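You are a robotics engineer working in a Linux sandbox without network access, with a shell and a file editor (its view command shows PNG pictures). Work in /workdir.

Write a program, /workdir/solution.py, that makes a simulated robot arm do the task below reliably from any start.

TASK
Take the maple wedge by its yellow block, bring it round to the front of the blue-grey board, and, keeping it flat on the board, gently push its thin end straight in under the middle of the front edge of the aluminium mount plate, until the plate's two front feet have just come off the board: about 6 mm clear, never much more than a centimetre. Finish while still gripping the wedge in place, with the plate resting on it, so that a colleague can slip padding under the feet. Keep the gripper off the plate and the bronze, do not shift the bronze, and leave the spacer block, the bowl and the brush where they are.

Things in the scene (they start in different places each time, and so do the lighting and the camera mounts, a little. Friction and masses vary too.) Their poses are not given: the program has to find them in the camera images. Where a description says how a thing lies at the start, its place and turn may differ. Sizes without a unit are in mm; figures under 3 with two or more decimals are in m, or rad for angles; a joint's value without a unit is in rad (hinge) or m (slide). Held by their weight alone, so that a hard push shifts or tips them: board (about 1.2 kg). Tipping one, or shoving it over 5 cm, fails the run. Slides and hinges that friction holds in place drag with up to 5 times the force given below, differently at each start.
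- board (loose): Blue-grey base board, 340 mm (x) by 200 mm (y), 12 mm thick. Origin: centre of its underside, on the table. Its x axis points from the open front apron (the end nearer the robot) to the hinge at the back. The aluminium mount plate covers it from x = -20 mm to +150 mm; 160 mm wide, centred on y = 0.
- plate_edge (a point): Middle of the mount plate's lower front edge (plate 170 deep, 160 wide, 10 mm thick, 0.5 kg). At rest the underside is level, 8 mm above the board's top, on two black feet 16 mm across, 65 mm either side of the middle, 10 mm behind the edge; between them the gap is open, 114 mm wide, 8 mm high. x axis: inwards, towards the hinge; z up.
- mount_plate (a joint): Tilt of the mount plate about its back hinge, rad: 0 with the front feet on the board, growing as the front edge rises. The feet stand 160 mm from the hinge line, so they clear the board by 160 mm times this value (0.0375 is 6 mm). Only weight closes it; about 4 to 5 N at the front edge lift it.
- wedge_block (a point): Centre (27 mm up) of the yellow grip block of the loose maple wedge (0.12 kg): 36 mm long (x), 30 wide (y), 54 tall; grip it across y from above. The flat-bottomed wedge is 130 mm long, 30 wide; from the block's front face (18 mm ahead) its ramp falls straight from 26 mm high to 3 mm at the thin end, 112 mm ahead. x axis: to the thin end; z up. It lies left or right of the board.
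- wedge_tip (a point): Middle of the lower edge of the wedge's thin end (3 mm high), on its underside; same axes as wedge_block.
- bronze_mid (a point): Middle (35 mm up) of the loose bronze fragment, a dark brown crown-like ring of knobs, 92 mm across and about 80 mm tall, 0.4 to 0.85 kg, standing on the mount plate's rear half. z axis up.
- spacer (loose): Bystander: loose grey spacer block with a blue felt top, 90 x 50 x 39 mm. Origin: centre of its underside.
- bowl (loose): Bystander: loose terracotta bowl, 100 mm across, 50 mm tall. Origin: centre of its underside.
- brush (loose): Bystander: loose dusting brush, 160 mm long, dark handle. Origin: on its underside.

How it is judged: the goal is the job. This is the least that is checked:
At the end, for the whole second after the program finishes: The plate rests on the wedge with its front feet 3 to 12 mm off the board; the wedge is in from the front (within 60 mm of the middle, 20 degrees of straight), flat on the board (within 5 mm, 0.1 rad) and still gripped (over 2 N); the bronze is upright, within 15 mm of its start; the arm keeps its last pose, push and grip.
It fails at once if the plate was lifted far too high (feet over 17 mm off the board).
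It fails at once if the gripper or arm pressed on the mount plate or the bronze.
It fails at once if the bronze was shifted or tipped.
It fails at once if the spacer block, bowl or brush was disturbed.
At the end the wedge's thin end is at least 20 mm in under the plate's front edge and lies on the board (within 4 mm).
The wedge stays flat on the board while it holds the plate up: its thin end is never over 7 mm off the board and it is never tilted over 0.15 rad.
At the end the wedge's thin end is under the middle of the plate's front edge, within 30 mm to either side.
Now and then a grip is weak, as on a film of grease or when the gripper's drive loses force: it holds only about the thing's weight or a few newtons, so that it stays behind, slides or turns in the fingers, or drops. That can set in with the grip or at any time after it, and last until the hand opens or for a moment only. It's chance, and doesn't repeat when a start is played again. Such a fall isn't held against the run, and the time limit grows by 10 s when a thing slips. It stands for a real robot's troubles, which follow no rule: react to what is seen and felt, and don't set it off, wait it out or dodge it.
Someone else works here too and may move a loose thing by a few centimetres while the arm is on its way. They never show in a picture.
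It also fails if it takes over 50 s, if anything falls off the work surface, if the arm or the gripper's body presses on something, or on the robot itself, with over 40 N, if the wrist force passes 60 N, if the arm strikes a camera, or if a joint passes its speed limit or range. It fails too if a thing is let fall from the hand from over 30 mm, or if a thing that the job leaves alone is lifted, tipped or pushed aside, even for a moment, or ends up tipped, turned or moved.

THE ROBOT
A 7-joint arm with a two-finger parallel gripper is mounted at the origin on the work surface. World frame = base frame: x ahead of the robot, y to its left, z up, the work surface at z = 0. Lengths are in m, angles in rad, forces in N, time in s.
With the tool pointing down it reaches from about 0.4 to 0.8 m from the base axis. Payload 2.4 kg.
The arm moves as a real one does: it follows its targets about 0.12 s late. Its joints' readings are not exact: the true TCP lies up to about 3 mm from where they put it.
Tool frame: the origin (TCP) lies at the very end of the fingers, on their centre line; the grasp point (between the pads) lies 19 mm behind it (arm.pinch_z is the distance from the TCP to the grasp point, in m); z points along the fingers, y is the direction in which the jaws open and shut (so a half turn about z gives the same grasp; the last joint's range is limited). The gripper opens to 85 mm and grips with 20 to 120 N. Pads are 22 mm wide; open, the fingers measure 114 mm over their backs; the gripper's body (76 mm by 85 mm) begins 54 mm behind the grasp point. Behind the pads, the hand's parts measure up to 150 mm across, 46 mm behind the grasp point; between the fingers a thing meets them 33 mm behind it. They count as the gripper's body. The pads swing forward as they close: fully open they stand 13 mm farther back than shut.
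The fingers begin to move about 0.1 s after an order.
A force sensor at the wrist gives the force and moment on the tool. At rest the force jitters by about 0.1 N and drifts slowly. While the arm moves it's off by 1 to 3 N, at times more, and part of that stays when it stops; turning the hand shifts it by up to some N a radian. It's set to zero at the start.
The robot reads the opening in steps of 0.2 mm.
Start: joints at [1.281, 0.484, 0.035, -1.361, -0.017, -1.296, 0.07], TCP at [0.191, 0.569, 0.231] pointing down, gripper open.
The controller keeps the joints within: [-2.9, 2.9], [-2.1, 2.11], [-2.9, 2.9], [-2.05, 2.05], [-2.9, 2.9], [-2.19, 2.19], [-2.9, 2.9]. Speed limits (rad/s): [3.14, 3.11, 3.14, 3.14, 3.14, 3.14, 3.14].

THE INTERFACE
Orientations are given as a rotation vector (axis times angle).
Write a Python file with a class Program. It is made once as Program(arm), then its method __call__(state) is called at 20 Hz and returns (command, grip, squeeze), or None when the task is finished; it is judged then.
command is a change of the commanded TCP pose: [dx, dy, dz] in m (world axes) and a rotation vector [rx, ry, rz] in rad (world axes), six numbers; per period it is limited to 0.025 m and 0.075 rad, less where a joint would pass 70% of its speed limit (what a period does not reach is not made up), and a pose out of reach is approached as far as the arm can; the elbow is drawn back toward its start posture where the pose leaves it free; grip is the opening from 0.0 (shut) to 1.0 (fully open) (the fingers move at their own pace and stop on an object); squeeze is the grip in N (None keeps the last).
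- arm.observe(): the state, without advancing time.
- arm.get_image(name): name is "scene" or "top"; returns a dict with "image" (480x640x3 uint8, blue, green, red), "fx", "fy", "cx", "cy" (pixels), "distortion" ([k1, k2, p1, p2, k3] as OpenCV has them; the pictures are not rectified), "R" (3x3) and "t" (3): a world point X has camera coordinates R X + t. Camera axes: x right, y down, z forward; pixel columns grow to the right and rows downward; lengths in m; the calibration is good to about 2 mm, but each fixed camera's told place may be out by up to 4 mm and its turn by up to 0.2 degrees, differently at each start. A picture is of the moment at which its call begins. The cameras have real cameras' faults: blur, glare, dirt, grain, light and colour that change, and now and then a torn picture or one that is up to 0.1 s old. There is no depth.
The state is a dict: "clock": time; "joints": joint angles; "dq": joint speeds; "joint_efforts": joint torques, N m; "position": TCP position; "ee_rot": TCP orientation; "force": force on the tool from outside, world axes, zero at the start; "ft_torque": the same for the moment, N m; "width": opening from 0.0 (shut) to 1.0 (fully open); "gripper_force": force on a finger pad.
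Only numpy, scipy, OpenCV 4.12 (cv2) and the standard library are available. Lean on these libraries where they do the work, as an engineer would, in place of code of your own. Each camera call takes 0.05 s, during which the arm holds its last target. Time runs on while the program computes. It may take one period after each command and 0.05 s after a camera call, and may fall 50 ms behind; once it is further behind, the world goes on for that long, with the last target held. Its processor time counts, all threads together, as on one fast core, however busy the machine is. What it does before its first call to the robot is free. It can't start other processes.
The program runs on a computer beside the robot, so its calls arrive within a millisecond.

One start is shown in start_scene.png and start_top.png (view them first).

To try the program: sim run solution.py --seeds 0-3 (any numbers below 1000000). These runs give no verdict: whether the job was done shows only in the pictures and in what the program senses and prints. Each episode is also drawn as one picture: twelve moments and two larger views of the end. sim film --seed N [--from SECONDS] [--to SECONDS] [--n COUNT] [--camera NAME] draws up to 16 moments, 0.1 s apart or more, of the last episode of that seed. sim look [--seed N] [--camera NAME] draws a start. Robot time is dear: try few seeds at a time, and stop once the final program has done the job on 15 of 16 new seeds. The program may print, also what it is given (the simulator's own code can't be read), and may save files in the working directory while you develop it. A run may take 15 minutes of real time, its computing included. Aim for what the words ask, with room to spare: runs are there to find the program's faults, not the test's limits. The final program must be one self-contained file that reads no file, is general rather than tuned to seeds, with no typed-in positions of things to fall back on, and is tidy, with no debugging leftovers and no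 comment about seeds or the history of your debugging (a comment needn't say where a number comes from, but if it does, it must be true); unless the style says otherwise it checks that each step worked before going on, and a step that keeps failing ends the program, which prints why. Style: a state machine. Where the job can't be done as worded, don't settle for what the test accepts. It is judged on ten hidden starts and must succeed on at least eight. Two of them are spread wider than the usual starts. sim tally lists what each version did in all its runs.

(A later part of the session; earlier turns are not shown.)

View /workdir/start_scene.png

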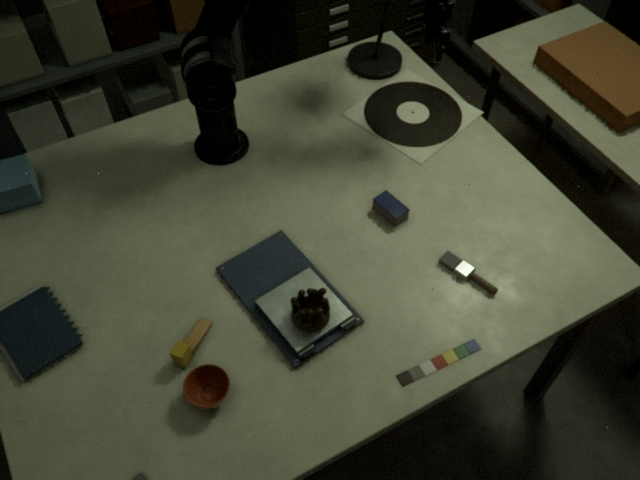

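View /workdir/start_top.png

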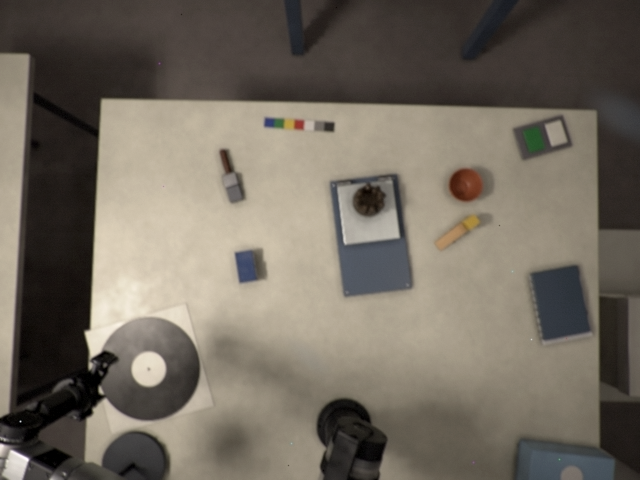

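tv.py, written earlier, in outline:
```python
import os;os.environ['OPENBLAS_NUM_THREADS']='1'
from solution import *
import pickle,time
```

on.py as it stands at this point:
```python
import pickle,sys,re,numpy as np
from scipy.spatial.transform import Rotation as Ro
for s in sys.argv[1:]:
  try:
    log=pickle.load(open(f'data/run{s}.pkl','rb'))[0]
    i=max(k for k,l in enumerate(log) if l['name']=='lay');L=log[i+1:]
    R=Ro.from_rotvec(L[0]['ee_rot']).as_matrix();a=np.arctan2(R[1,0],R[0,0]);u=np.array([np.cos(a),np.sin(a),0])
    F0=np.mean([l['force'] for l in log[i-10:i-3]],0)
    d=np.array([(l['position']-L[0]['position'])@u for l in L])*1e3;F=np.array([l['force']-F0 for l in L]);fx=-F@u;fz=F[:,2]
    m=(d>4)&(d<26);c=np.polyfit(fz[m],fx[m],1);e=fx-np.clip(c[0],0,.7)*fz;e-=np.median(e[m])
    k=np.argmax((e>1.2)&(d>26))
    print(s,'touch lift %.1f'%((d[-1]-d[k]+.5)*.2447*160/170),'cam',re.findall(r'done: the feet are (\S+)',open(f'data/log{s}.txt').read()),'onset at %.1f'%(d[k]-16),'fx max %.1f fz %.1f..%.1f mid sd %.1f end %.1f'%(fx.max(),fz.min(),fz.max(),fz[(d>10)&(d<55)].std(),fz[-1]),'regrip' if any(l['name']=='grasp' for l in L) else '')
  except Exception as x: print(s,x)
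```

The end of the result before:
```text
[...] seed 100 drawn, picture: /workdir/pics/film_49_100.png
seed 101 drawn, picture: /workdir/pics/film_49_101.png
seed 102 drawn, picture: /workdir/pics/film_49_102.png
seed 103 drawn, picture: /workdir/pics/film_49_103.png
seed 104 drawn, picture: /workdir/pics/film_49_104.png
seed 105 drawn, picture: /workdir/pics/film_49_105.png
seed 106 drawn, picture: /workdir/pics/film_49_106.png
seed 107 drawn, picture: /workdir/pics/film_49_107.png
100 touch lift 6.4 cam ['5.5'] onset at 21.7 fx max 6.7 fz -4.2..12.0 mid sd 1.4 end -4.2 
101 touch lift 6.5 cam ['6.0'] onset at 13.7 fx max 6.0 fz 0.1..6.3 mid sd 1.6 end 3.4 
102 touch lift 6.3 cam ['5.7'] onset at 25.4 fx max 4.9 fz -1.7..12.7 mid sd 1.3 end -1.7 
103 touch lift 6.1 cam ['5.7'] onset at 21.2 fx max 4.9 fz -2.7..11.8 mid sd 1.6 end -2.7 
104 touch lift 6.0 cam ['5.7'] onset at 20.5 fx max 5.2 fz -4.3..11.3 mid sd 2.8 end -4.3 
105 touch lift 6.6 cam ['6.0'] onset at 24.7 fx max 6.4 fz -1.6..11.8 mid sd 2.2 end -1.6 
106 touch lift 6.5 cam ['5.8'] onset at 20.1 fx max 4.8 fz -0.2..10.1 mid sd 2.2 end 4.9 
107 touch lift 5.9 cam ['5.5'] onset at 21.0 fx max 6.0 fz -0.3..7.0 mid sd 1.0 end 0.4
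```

```bash
cd /workdir; grep plan data/log10?.txt; sed -n '/^# -* planning/,$p' solution.py; cat > ends.py <<'E'
import sys
from tv import *
T=[]
for s in sys.argv[1:]:
    log,REC,FITS,by=pickle.load(open(f'data/run{s}.pkl','rb'))
    a=View(REC[1][2],np.zeros(3));z=View(REC[-1][2],np.zeros(3));b=Pose(*FITS[-1][4]);z.eye=FITS[-1][1]
    d=np.clip(128+150*(z.image-a.image),0,255).astype('uint8')[150:470,80:560]
    im=np.hstack([cv2.resize(d,(390,260)),crop(z,b.world([-.02,0,.03]),60,[],S=260)]);cv2.putText(im,s,(5,18),0,.6,(0,0,255),2);T.append(im)
    print(s,'board moved',(FITS[-1][4][0]-FITS[0][4][0])[:2]*1e3,'wedge y %.1f'%(b.local(FITS[-1][2][0])[1]*1e3),'gf %.0f'%log[-1]['gripper_force'],'max q',np.abs([l['joints'] for l in log]).max(0))
while len(T)%3:T.append(T[0]*0)
cv2.imwrite('v/s.png',np.vstack([np.hstack(T[i:i+3]) for i in range(0,len(T),3)]))
E
python3 ends.py $(seq 100 107)
```

View /workdir/v/s.png

```text
data/log100.txt:          plan [  54.1  -37.9 -174.3] [  43.2  -23.3 -101.1] [ 32.3  -8.7 -27.9] True
data/log101.txt:          plan [ 48.1 -33.6 301.1] [ 48.7 -29.3 362.7] [ 49.3 -25.1 424.2] True
data/log101.txt:          plan [  49.6  -25.1 -197.5] [  47.5  -24.7 -146.7] [ 45.4 -18.3   5.6] True
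data/log102.txt:          plan [ 47.3  24.7 114.5] [38.8 13.  19.5] [ 36.3   7.4 -12.2] True
data/log103.txt:          plan [ 35.7  36.3 -65.5] [ 35.   27.8 -43.7] [34.3  7.3 21.6] True
data/log104.txt:          plan [ 56.3 -22.1 -58.2] [ 41.3 -10.1 -22.8] [ 38.3  -4.2 -22.8] False
data/log105.txt:          plan [ 46.3  34.3 102.6] [43.6 32.6 77.1] [41.  24.9  0.6] True
data/log106.txt:          plan [  52.9  -19.  -219. ] [  50.7  -16.8 -164.7] [42.4 -8.5 -1.7] True
data/log107.txt:          plan [ 44.9 -40.5 -68.9] [ 45.  -40.3 -68.9] [ 39.1 -28.1  14. ] True
# ------------------------------------------------------------------ planning

def depth_for(lift):
    """How far under the plate's edge the thin end is when the feet are `lift` clear."""
    edge_rise = lift * (PLATE_BACK - PLATE_FRONT) / FEET_TO_HINGE
    return (PLATE_GAP + edge_rise - TIP_TOP) / SLOPE


def lift_for(depth):
    return max(0.0, (depth - depth_for(0)) / (depth_for(1) - depth_for(0)))


def on_lane(board, depth, y=0.0):
    """Where in plan the block is when the thin end is `depth` past the plate's edge."""
    return board.world([PLATE_FRONT + depth - TIP_X, y, 0])[:2]


def lean_for(board, side):
    """Forward lean of the hand that keeps the wrist far enough out from the base."""
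    way = np.linspace(on_lane(board, -STANDOFF, side * STAGING_Y), on_lane(board, -STANDOFF), 9)
    wrist_height = 0.295
    for lean in np.linspace(0, MAX_LEAN, 12):
        wrist = way + wrist_height * np.sin(lean) * board.R[:2, 0]
        if np.linalg.norm(wrist, axis=1).min() >= WRIST_RADIUS:
            break
    return lean


def plan_carry(start, goal, board, tall, dark):
    """Choose a via pose (x, y, yaw) that keeps the wedge away from the board and bystanders.

    Also tells whether the way is clear enough to carry the wedge low.
    """
    offsets = np.arange(-0.15, 0.151, 0.03)
    vias = (start + goal) / 2 + box(offsets, offsets, np.linspace(-0.5, 0.5, 5) * (goal - start)[2])
    paths = np.concatenate([np.linspace(start, vias, 12), np.linspace(vias, goal, 12)])
    along = np.linspace(-BLOCK_X, TIP_X, 5)[:, None, None]
    x = paths[..., 0] + along * np.cos(paths[..., 2])
    y = paths[..., 1] + along * np.sin(paths[..., 2])

    def gaps(cells):
        at = [(y - PLAN_Y[0]) / CELL, (x - PLAN_X[0]) / CELL]
        room = distance_transform_edt(~cells) * CELL - WEDGE_Y
        return map_coordinates(room, at, order=1, mode="nearest").min(axis=0)

    gap = gaps(tall | on_board(board, np.dstack([PLAN_XY, np.zeros(tall.shape)])))
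    crowding = np.maximum(0.045 - gap, 0) + 0.3 * np.maximum(0.03 - gaps(dark), 0)
    radius = np.linalg.norm(paths[..., :2], axis=2)
    cramped = np.maximum(min(0.42, radius[0, 0], radius[-1, 0]) - radius.min(axis=0), 0)
    length = np.linalg.norm(np.diff(paths, axis=0) * [1, 1, 0.2], axis=2).sum(axis=0)
    best = np.argmin(length + 10 * cramped + 40 * crowding.mean(axis=0))
    return vias[best], gap[:, best].min() > 0.02


# -------------------------------------------------------------------- motion

class Setback(Exception):
    """A step went wrong; names the state that deals with it, if any can."""

    def __init__(self, why, remedy):
        super().__init__(why)
        self.remedy = remedy


class Hand:
    """Moves the grasp point through targets (x, y, z, yaw, lean).

    Methods that take time are generators of commands.
    """

    def __init__(self, arm):
        self.arm = arm
        self.state = arm.observe()
        self.grip = 1.0
        self.target = self.measured()

    @property
    def opening(self):
        return self.state["width"] * FULL_OPENING

    @property
    def force(self):
        return np.array(self.state["force"])

    def measured(self):
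        R = Rotation.from_rotvec(self.state["ee_rot"]).as_matrix()
        p = self.state["position"] - self.arm.pinch_z * R[:, 2]
        bearing = np.arctan2(p[1], p[0])
        yaw = bearing + wrap(np.arctan2(R[1, 0], R[0, 0]) - bearing)
        return np.array([*p, yaw, -np.arcsin(R[2, 0])])

    def solids(self, eye=None):
        """Boxes round the hand; given an eye, without the finger on the far side from it."""
        *p, yaw, lean = self.measured()
        pose = Pose(p, yaw, lean)
        sides = (-1, 1) if eye is None else (np.sign(pose.local(eye)[1]),)
        return hand_solids(pose, self.opening, sides)

    def tcp(self, target):
        turn = Rotation.from_euler("ZYX", [target[3], target[4], np.pi])
        return target[:3] + turn.apply(self.arm.pinch_z * UP), turn

    def step(self, target):
        (p0, turn0), (p1, turn1) = self.tcp(self.target), self.tcp(target)
        self.target = np.array(target)
        return np.r_[p1 - p0, (turn1 * turn0.inv()).as_rotvec()], self.grip, SQUEEZE

    def nudge(self, shift):
        return self.step(self.target + [*shift, 0, 0])

    def wait(self, seconds):
        """Hold still; returns the mean force."""
        forces = []
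        for _ in range(round(seconds / PERIOD)):
            yield self.step(self.target)
            forces.append(self.force)
        return np.mean(forces, axis=0)

    def halt(self):
        """Take back the part of a move that the arm has not yet made."""
        here = self.measured()
        count = int(np.max(np.abs(here - self.target) / [0.012, 0.012, 0.012, 0.05, 0.05])) + 1
        yield from map(self.step, np.linspace(self.target, here, count + 1)[1:])

    def follow(self, waypoints, speed, limit):
        """Run smoothly along the waypoints, and back off if the force changes by `limit`."""
        path = np.vstack([self.target, waypoints])
        legs = np.diff(path, axis=0)
        times = np.r_[0, np.cumsum(np.maximum(np.linalg.norm(legs[:, :3], axis=1) / speed,
                                              np.linalg.norm(legs[:, 3:], axis=1) / 1.3) + 1e-6)]
        ramp = 9
        ticks = np.arange(-ramp // 2, np.ceil(times[-1] / PERIOD) + ramp // 2 + 1) * PERIOD
        targets = np.column_stack([np.interp(ticks, times, column) for column in path.T])
        unloaded = self.force
        for target in uniform_filter1d(targets, ramp, axis=0, mode="nearest")[2:]:
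            yield self.step(target)
            sensor_shift = 8 * np.abs(target - path[0])[3:].sum()
            if np.linalg.norm(self.force - unloaded) > limit + sensor_shift:
                yield from self.halt()
                raise Setback("the hand met something", "put_down")
        yield from self.wait(0.2)

    def move(self, *waypoints, speed=0.2, limit=12.0):
        """Follow the waypoints and make sure that the last one is reached."""
        goal = np.array(waypoints[-1])
        for _ in range(3):
            yield from self.follow(waypoints, speed, limit)
            for _ in range(6):
                miss = np.abs(self.measured() - goal)
                if miss[:3].max() < 0.002 and miss[3:].max() < 0.01:
                    return
                yield self.step(self.target)
            self.target, waypoints, speed = self.measured(), [goal], np.min(speed) / 2
        raise Setback("the arm did not reach its target", "put_down")

    def move_z(self, z, **options):
        yield from self.move(np.r_[self.target[:2], z, self.target[3:]], **options)

    def travel(self, x, y, yaw, lean):
        """Rise above everything and swing round the base."""
        ends = np.array([[np.hypot(t[0], t[1]), np.arctan2(t[1], t[0]), max(t[2], TRAVEL_Z), *t[3:]]
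                         for t in (self.target, [x, y, TRAVEL_Z, yaw, lean])])
        arc = [[r * np.cos(a), r * np.sin(a), *rest] for r, a, *rest in np.linspace(*ends, 16)]
        yield from self.move(*arc, speed=0.42, limit=20.0)

    def set_opening(self, opening):
        """Order the fingers and wait until they have stopped."""
        self.grip = opening / FULL_OPENING
        if abs(self.opening - opening) < 0.002:
            return
        yield from self.wait(0.25)
        for _ in range(15):
            before = self.opening
            yield from self.wait(0.1)
            if abs(self.opening - before) < 0.0005:
                break

    def touch_down(self, lowest, force, creep_below=0.0):
        """Sink until pushed back by `force`.  Returns whether it was, and the free-air force."""
        unloaded = yield from self.wait(0.2)
        speed = 0.0
        while self.force[2] - unloaded[2] < force:
            if self.target[2] < lowest:
                return False, unloaded
            speed = 0.004 if self.target[2] < creep_below else 0.011
            yield self.nudge(-speed * PERIOD * UP)
        yield self.nudge(speed * ARM_LAG * UP)
        return True, unloaded


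# ------------------------------------------------------------- state machine

class Program:
    """Each state is a generator of commands that returns the next state's name.

    survey > approach > grasp > lift > carry > line_up > lay > push > verify,
    with put_down, release and withdraw to recover from setbacks.
    """

    HOLDING = ("lift", "carry", "line_up", "lay", "push", "verify")

    def __init__(self, arm):
        self.arm = arm
        self.hand = Hand(arm)
        self.shifts = {"top": np.zeros(3), "scene": np.zeros(3)}
        self.board = None
        self.wedge = None           # where it was last seen or left
        self.bystanders = None
        self.reversed = False       # gripped with the hand half a turn round
        self.seen_offset = np.zeros(3)  # wedge as last seen minus wedge as held
        self.unloaded = None        # wrist force before the wedge bears on the board
        self.feet = 0.0             # lift of the front feet
        self.feet_zero = 0.0        # what the camera reads with the feet down
        self.shortfall = None       # lift due by the wedge's depth minus lift seen, in this grip
        self.advance = 0.0          # length of the next push
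        self.machine = self.run()

    def __call__(self, state):
        self.hand.state = state
        return next(self.machine, None)

    def say(self, text):
        print(f"{self.hand.state['clock']:5.1f} s  {text}")

    def run(self):
        state, setbacks = "survey", Counter()
        while state != "done":
            try:
                state = yield from self.run_state(state)
            except Setback as setback:
                setbacks[state, setback.remedy] += 1
                if setback.remedy is None or setbacks[state, setback.remedy] >= MAX_SETBACKS:
                    self.say(f"giving up in {state}: {setback}")
                    return
                self.say(f"{state}: {setback}")
                state = setback.remedy
        self.say(f"done: the feet are {1000 * self.feet:.1f} mm clear")

    def run_state(self, state):
        """Run one state, feeling the grip in every period while the wedge is held."""
        commands = getattr(self, state)()
        while True:
            if state in self.HOLDING:
                self.feel_grip()
            try:
                yield next(commands)
            except StopIteration as end:
                return end.value

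    # Sensing

    def look(self, camera="scene"):
        return View([self.arm.get_image(camera) for _ in range(3)], self.shifts[camera])

    def held(self):
        """Where the wedge is if it sits in the fingers as intended."""
        *p, yaw, _ = self.hand.measured()
        return Pose(p - GRIP_Z * UP, yaw + np.pi * self.reversed)

    def seen(self):
        """Where the camera should see the held wedge, going by the last look."""
        return self.held().moved(*self.seen_offset)

    def depth(self, wedge):
        return self.board.local(wedge.world([TIP_X, 0, 0]))[0] - PLATE_FRONT

    def side(self, wedge):
        return np.copysign(1, self.board.local(wedge.p)[1])

    def in_lane(self, wedge):
        return (on_board(self.board, wedge.p, 0.03) and abs(self.board.local(wedge.p)[1]) < 0.07
                and abs(wrap(wedge.yaw - self.board.yaw)) < 0.4)

    def under_plate(self, wedge):
        return self.in_lane(wedge) and self.depth(wedge) > -0.005

    def hidden(self, eye=None):
        return self.hand.solids(eye) + plate_solids(self.board, self.feet)

    def feel_grip(self):
        if self.hand.opening < 2 * WEDGE_Y - 0.006:
            raise Setback("the wedge is out of the fingers", "release")
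        if self.hand.state["gripper_force"] < 5.0:
            raise Setback("the grip has gone weak", "put_down")

    def see_board(self, view, wedge):
        """Update the board's pose, in case it was moved.  Returns the raw lift reading."""
        hidden = self.hand.solids() + wedge_solids(wedge)
        board, lift, quality = fit_board(view, self.board, hidden, self.feet)
        if quality < 0.7 or np.linalg.norm(board.p - self.board.p) > 0.003:
            afresh = fit_board(view, search_board([view]), hidden, self.feet)
            board, lift, quality = max((board, lift, quality), afresh, key=lambda fit: fit[2])
        if quality < GOOD_BOARD:
            raise Setback("the board cannot be made out", "put_down")
        self.board = board
        return lift

    def see_wedge(self):
        """Update the pose of the wedge below the open hand.  Returns how far it has moved."""
        view = self.look()
        self.see_board(view, self.wedge)
        wedge, quality = fit_wedge([view], self.wedge, self.board, self.hidden())
        if quality < 0.85:
            near = np.linalg.norm(PLAN_XY - self.wedge.p[:2], axis=2) < 0.1
            wedge = find_wedge([view], near, self.board, self.hidden()) or (
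                wedge if quality > GOOD_WEDGE else None)
        if wedge is None:
            raise Setback("the wedge is not where it was", "withdraw")
        ends = [[0, 0, 0], [TIP_X / 2, 0, 0]]
        moved = np.linalg.norm(wedge.world(ends) - self.wedge.world(ends), axis=1).max()
        self.wedge = wedge
        return moved

    def see_slide(self, view):
        """How far the wedge has moved in the fingers since the last look; None if unseen."""
        wedge, quality = fit_wedge([view], self.seen(), self.board, self.hidden(view.eye), ("x", "y"))
        if quality < GOOD_WEDGE:
            return None
        before, self.seen_offset = self.seen_offset, wedge.p - self.held().p
        return np.linalg.norm(self.seen_offset - before)

    def inspect(self, slide_limit, droop_limit):
        """Look at the board, and at how the wedge hangs in the fingers."""
        view = self.look()
        self.feet_zero = self.see_board(view, self.held())
        slide = self.see_slide(view)
        wedge, _ = fit_wedge([view], self.seen(), self.board, self.hidden(view.eye),
                             ("x", "y", "pitch"))
        if slide is None or slide > slide_limit or wedge.pitch > droop_limit:
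            raise Setback("the wedge has slipped in the fingers", "put_down")

    # States

    def survey(self):
        """With the arm out of the way, find everything in both cameras."""
        yield from self.hand.wait(0.1)
        views = [self.look(camera) for camera in self.shifts]
        guess = search_board(views)
        fits = [fit_board(view, guess) for view in views]
        good = [pose for pose, _, quality in fits if quality > GOOD_BOARD]
        if not good:
            raise Setback("the board was not found", "survey")
        self.board = Pose(np.mean([b.p for b in good], axis=0), np.mean([b.yaw for b in good]))
        # Each camera is a few mm out: move both so that they agree about the board.
        for camera, view, (pose, _, quality) in zip(self.shifts, views, fits):
            if quality > GOOD_BOARD:
                self.shifts[camera] += self.board.p - pose.p
                view.eye += self.board.p - pose.p

        in_reach = np.abs(np.linalg.norm(PLAN_XY, axis=2) - 0.55) < 0.3
        plate = plate_solids(self.board, self.feet)
        self.wedge = (find_wedge(views, in_reach, self.board, plate)
                      or find_wedge(views[1:], in_reach, self.board, plate))
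        if self.wedge is None:
            raise Setback("no upright wedge was found", "survey")
        self.bystanders = find_bystanders(views, self.board, self.wedge)
        return "approach"

    def grasp_target(self, z):
        (x, y, floor), yaw = self.wedge.p, self.wedge.yaw
        if self.under_plate(self.wedge) and abs(wrap(yaw - self.board.yaw)) < 0.15:
            yaw = self.board.yaw
        bearing = np.arctan2(y, x)
        yaw = bearing + wrap(yaw + np.pi * self.reversed - bearing)
        side = 0 if self.in_lane(self.wedge) else self.side(self.wedge)
        return np.array([x, y, floor + z, yaw, 0 if self.reversed else lean_for(self.board, side)])

    def approach(self):
        """Bring the open hand just above the block and see that it is still there."""
        x, y, _ = self.wedge.p
        self.reversed = abs(wrap(self.wedge.yaw - np.arctan2(y, x))) > MAX_TWIST
        self.hand.grip = OPENING / FULL_OPENING
        hover = self.grasp_target(HOVER_Z)
        if np.linalg.norm(hover[:2] - self.hand.target[:2]) > 0.08:
            yield from self.hand.travel(x, y, *hover[3:])
            if self.see_wedge() > 0.008:
                raise Setback("the wedge has moved", "approach")
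        hover = self.grasp_target(HOVER_Z)
        if np.any(np.abs(hover - self.hand.target) > [0.006, 0.006, 0.006, 0.1, 0.05]):
            yield from self.hand.move(hover)
        if self.see_wedge() > 0.008:
            raise Setback("the wedge has moved", "approach")
        return "grasp"

    def grasp(self):
        yield from self.hand.move(self.grasp_target(HOVER_Z - 0.01), self.grasp_target(GRIP_Z),
                                  speed=0.08, limit=6.0)
        self.unloaded, self.shortfall = self.hand.force, None
        yield from self.hand.set_opening(0.0)
        if abs(self.hand.opening - 2 * WEDGE_Y) > 0.003:
            raise Setback("the fingers did not close on the block", "release")
        self.seen_offset = np.zeros(3)
        self.see_slide(self.look())
        return "verify" if self.under_plate(self.wedge) else "lift"

    def lift(self):
        yield from self.hand.move_z(GRIP_Z + CARRY_LOW, speed=0.08, limit=30.0)
        slide = self.see_slide(self.look())
        if slide is not None and slide > 0.005:
            raise Setback("the wedge did not come up with the hand", "put_down")
        return "line_up" if self.in_lane(self.held()) else "carry"

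    def carry(self):
        """Bring the wedge round beside the apron, pointing the way it will go in.

        A reversed grip cannot turn that far, so it stops short to change its hold.
        A wedge that was propped on the board's rim is also put down, to be gripped level.
        """
        held, half_turn = self.held(), np.pi * self.reversed
        side = self.side(held)
        propped = on_board(self.board, held.world([TIP_X, 0, 0]), WEDGE_Y / 2)
        place = on_lane(self.board, -STANDOFF, side * STAGING_Y)
        heading = self.board.yaw
        if self.reversed:
            for aside in np.arange(0.22, 0.5, 0.02):
                place = on_lane(self.board, 0.02, side * aside)
                if np.linalg.norm(place) > WRIST_RADIUS + 0.06:
                    break
            heading = np.arctan2(place[1], place[0]) + np.pi / 2
        goal = np.r_[place, heading + half_turn]
        via, clear = plan_carry(np.r_[held.p[:2], held.yaw], goal, self.board, *self.bystanders)
        if not clear:
            yield from self.hand.move_z(GRIP_Z + CARRY_HIGH)
        _, _, z, _, lean = self.hand.target
        yield from self.hand.move(*[[x, y, z, yaw - half_turn, lean] for x, y, yaw in (via, goal)],
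                                  limit=8.0)
        if not clear:
            touched, _ = yield from self.hand.touch_down(GRIP_Z + CARRY_LOW, 4.0)
            if touched:
                raise Setback("the wedge hangs too low in the fingers", "put_down")
        if self.reversed or propped:
            return "put_down"
        self.inspect(slide_limit=0.016, droop_limit=0.14)
        return "line_up"

    def line_up(self):
        """Slide the wedge sideways over the apron, to face the middle of the plate."""
        aside = np.clip(self.board.local(self.held().p)[1], -BOARD_Y, BOARD_Y)
        rim, place = on_lane(self.board, -STANDOFF, aside), on_lane(self.board, -STANDOFF)
        rest = GRIP_Z + CARRY_LOW, self.board.yaw, self.hand.target[4]
        yield from self.hand.move([*rim, *rest], [*place, *rest], speed=(0.05, 0.14), limit=5.0)
        self.inspect(slide_limit=0.006, droop_limit=0.2)
        if (np.linalg.norm(on_lane(self.board, -STANDOFF) - place) > 0.005
                or abs(self.board.yaw - self.hand.target[3]) > 0.03):
            raise Setback("the board has moved", "line_up")
        return "lay"

    def lay(self):
        """Lower the wedge until it is felt to lie on the board."""
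        level = BOARD_TOP + GRIP_Z
        touched, self.unloaded = yield from self.hand.touch_down(level - 0.007, 1.5, level + 0.002)
        if not touched:
            raise Setback("the board was not felt under the wedge", "release")
        if self.hand.measured()[2] > level + 0.0035:
            raise Setback("the wedge touched too early to be flat", "put_down")
        self.advance, self.shortfall = depth_for(LIFT_GOAL) - self.depth(self.seen()), 0.0
        return "push"

    def push(self):
        """Slide the wedge along the board by `advance`, holding it lightly down."""
        hand, height, inward = self.hand, self.hand.target[2], self.board.R[:, 0]
        count = int(abs(self.advance) / (PUSH_SPEED * PERIOD)) + 1
        strides = np.convolve(np.full(count, self.advance / count), np.full(5, 0.2))
        for stride in np.r_[strides, np.zeros(8)]:
            load = hand.force - self.unloaded
            resistance = -load @ inward - 0.5 * max(load[2], 0)
            if resistance > 5.0 and -0.008 < self.depth(self.seen()) < 0.008:
                yield from hand.move(hand.measured() - [*(STANDOFF * inward), 0, 0],
                                     speed=0.03, limit=30.0)
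                raise Setback("the thin end did not go into the gap", "release")
            if resistance > PUSH_LIMIT:
                yield from hand.halt()
                raise Setback("the wedge is stuck", None)
            z = hand.target[2] + np.clip(5e-6 * (load[2] - PRESS), -3e-5, 5e-5)
            rise = np.clip(z, height - 0.002, height + 0.002) - hand.target[2]
            yield hand.nudge(stride * inward + rise * UP)
        return "verify"

    def verify(self):
        """Judge the feet's lift by the plate and by the wedge; finish, push on, or grip afresh."""
        yield from self.hand.wait(0.1)
        view = self.look()
        self.feet = lift_for(self.depth(self.seen()))
        seen_lift = self.see_board(view, self.held()) - self.feet_zero
        slide = self.see_slide(view) or 0.0
        depth = self.depth(self.seen())
        before, self.shortfall = self.shortfall, lift_for(depth) - seen_lift
        if before is not None and (slide > 0.007 or self.shortfall - before > 0.0028):
            self.feet = max(seen_lift, 0.0)
            self.seen_offset += min(depth_for(self.feet) - depth, 0.0) * self.board.R[:, 0]
            raise Setback("the fingers have slid along the block", "release")
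        self.feet = seen_lift + self.shortfall / 3
        if abs(self.feet - LIFT_GOAL) < LIFT_TOLERANCE:
            yield from self.hand.wait(PERIOD)
            return "done"
        if self.feet > 0.002:
            depth = depth_for(self.feet)
        self.advance = min(depth_for(LIFT_GOAL) - depth, DEEPEST - self.depth(self.seen()))
        raise Setback(f"the feet are {1000 * self.feet:.1f} mm clear", "push")

    def put_down(self):
        """Stand the wedge, if it is in the fingers, on the table or well on the board."""
        if self.hand.grip == 0 and self.hand.opening > WEDGE_Y:
            x, y, _ = self.board.local(self.held().p)
            if x < PLATE_FRONT - TIP_X and abs(abs(y) - BOARD_Y) < 0.03:
                clear_y = np.copysign(BOARD_Y + np.copysign(0.03, abs(y) - BOARD_Y), y)
                shift = (clear_y - y) * self.board.R[:, 1]
                yield from self.hand.move(self.hand.target + [*shift, 0, 0], speed=0.08, limit=30.0)
            level = resting(self.held(), self.board).p[2] + GRIP_Z
            yield from self.hand.touch_down(level + 0.003, 4.0)
        return "release"

    def release(self):
        """Let go, rise clear of the block and see how the wedge has settled."""
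        if self.hand.grip == 0:
            self.wedge = resting(self.seen(), self.board)
        if self.hand.opening > WEDGE_Y:
            yield from self.hand.set_opening(OPENING)
        yield from self.hand.move_z(max(self.hand.target[2], self.wedge.p[2] + HOVER_Z), limit=30.0)
        yield from self.hand.set_opening(OPENING)
        self.see_wedge()
        return "approach"

    def withdraw(self):
        """Move the empty hand out of both cameras' way."""
        x, y, _, yaw, _ = self.hand.target
        bearing = np.arctan2(y, x)
        aside = np.copysign(np.clip(abs(bearing) + 0.5, 0.9, 1.3), bearing + 0.3)
        yield from self.hand.travel(0.5 * np.cos(aside), 0.5 * np.sin(aside), yaw + aside - bearing, 0)
        return "survey"
100 board moved [-0.2  0.3] wedge y 1.2 gf 60 max q [1.3 0.9 0.6 2.  0.4 1.4 1.1]
101 board moved [-0.   0.1] wedge y 3.2 gf 59 max q [1.3 0.7 0.5 2.  0.4 1.3 1.5]
102 board moved [-0.5  0.1] wedge y 4.6 gf 59 max q [1.3 0.7 0.6 2.  0.5 1.3 0.6]
103 board moved [0.2 0.1] wedge y 1.3 gf 59 max q [1.3 0.7 0.6 2.  0.4 1.3 1.3]
104 board moved [-0.5  0.1] wedge y 1.7 gf 58 max q [1.3 0.8 0.6 2.  0.4 1.3 0.2]
105 board moved [0.1 0.2] wedge y 5.5 gf 59 max q [1.3 0.7 0.3 2.  0.3 1.3 0.4]
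106 board moved [0.  0.3] wedge y 1.5 gf 60 max q [1.3 0.7 0.5 2.  0.3 1.3 1.8]
107 board moved [-0.2 -0. ] wedge y -2.6 gf 60 max q [1.3 0.8 0.5 2.  0.4 1.3 0.8]
```

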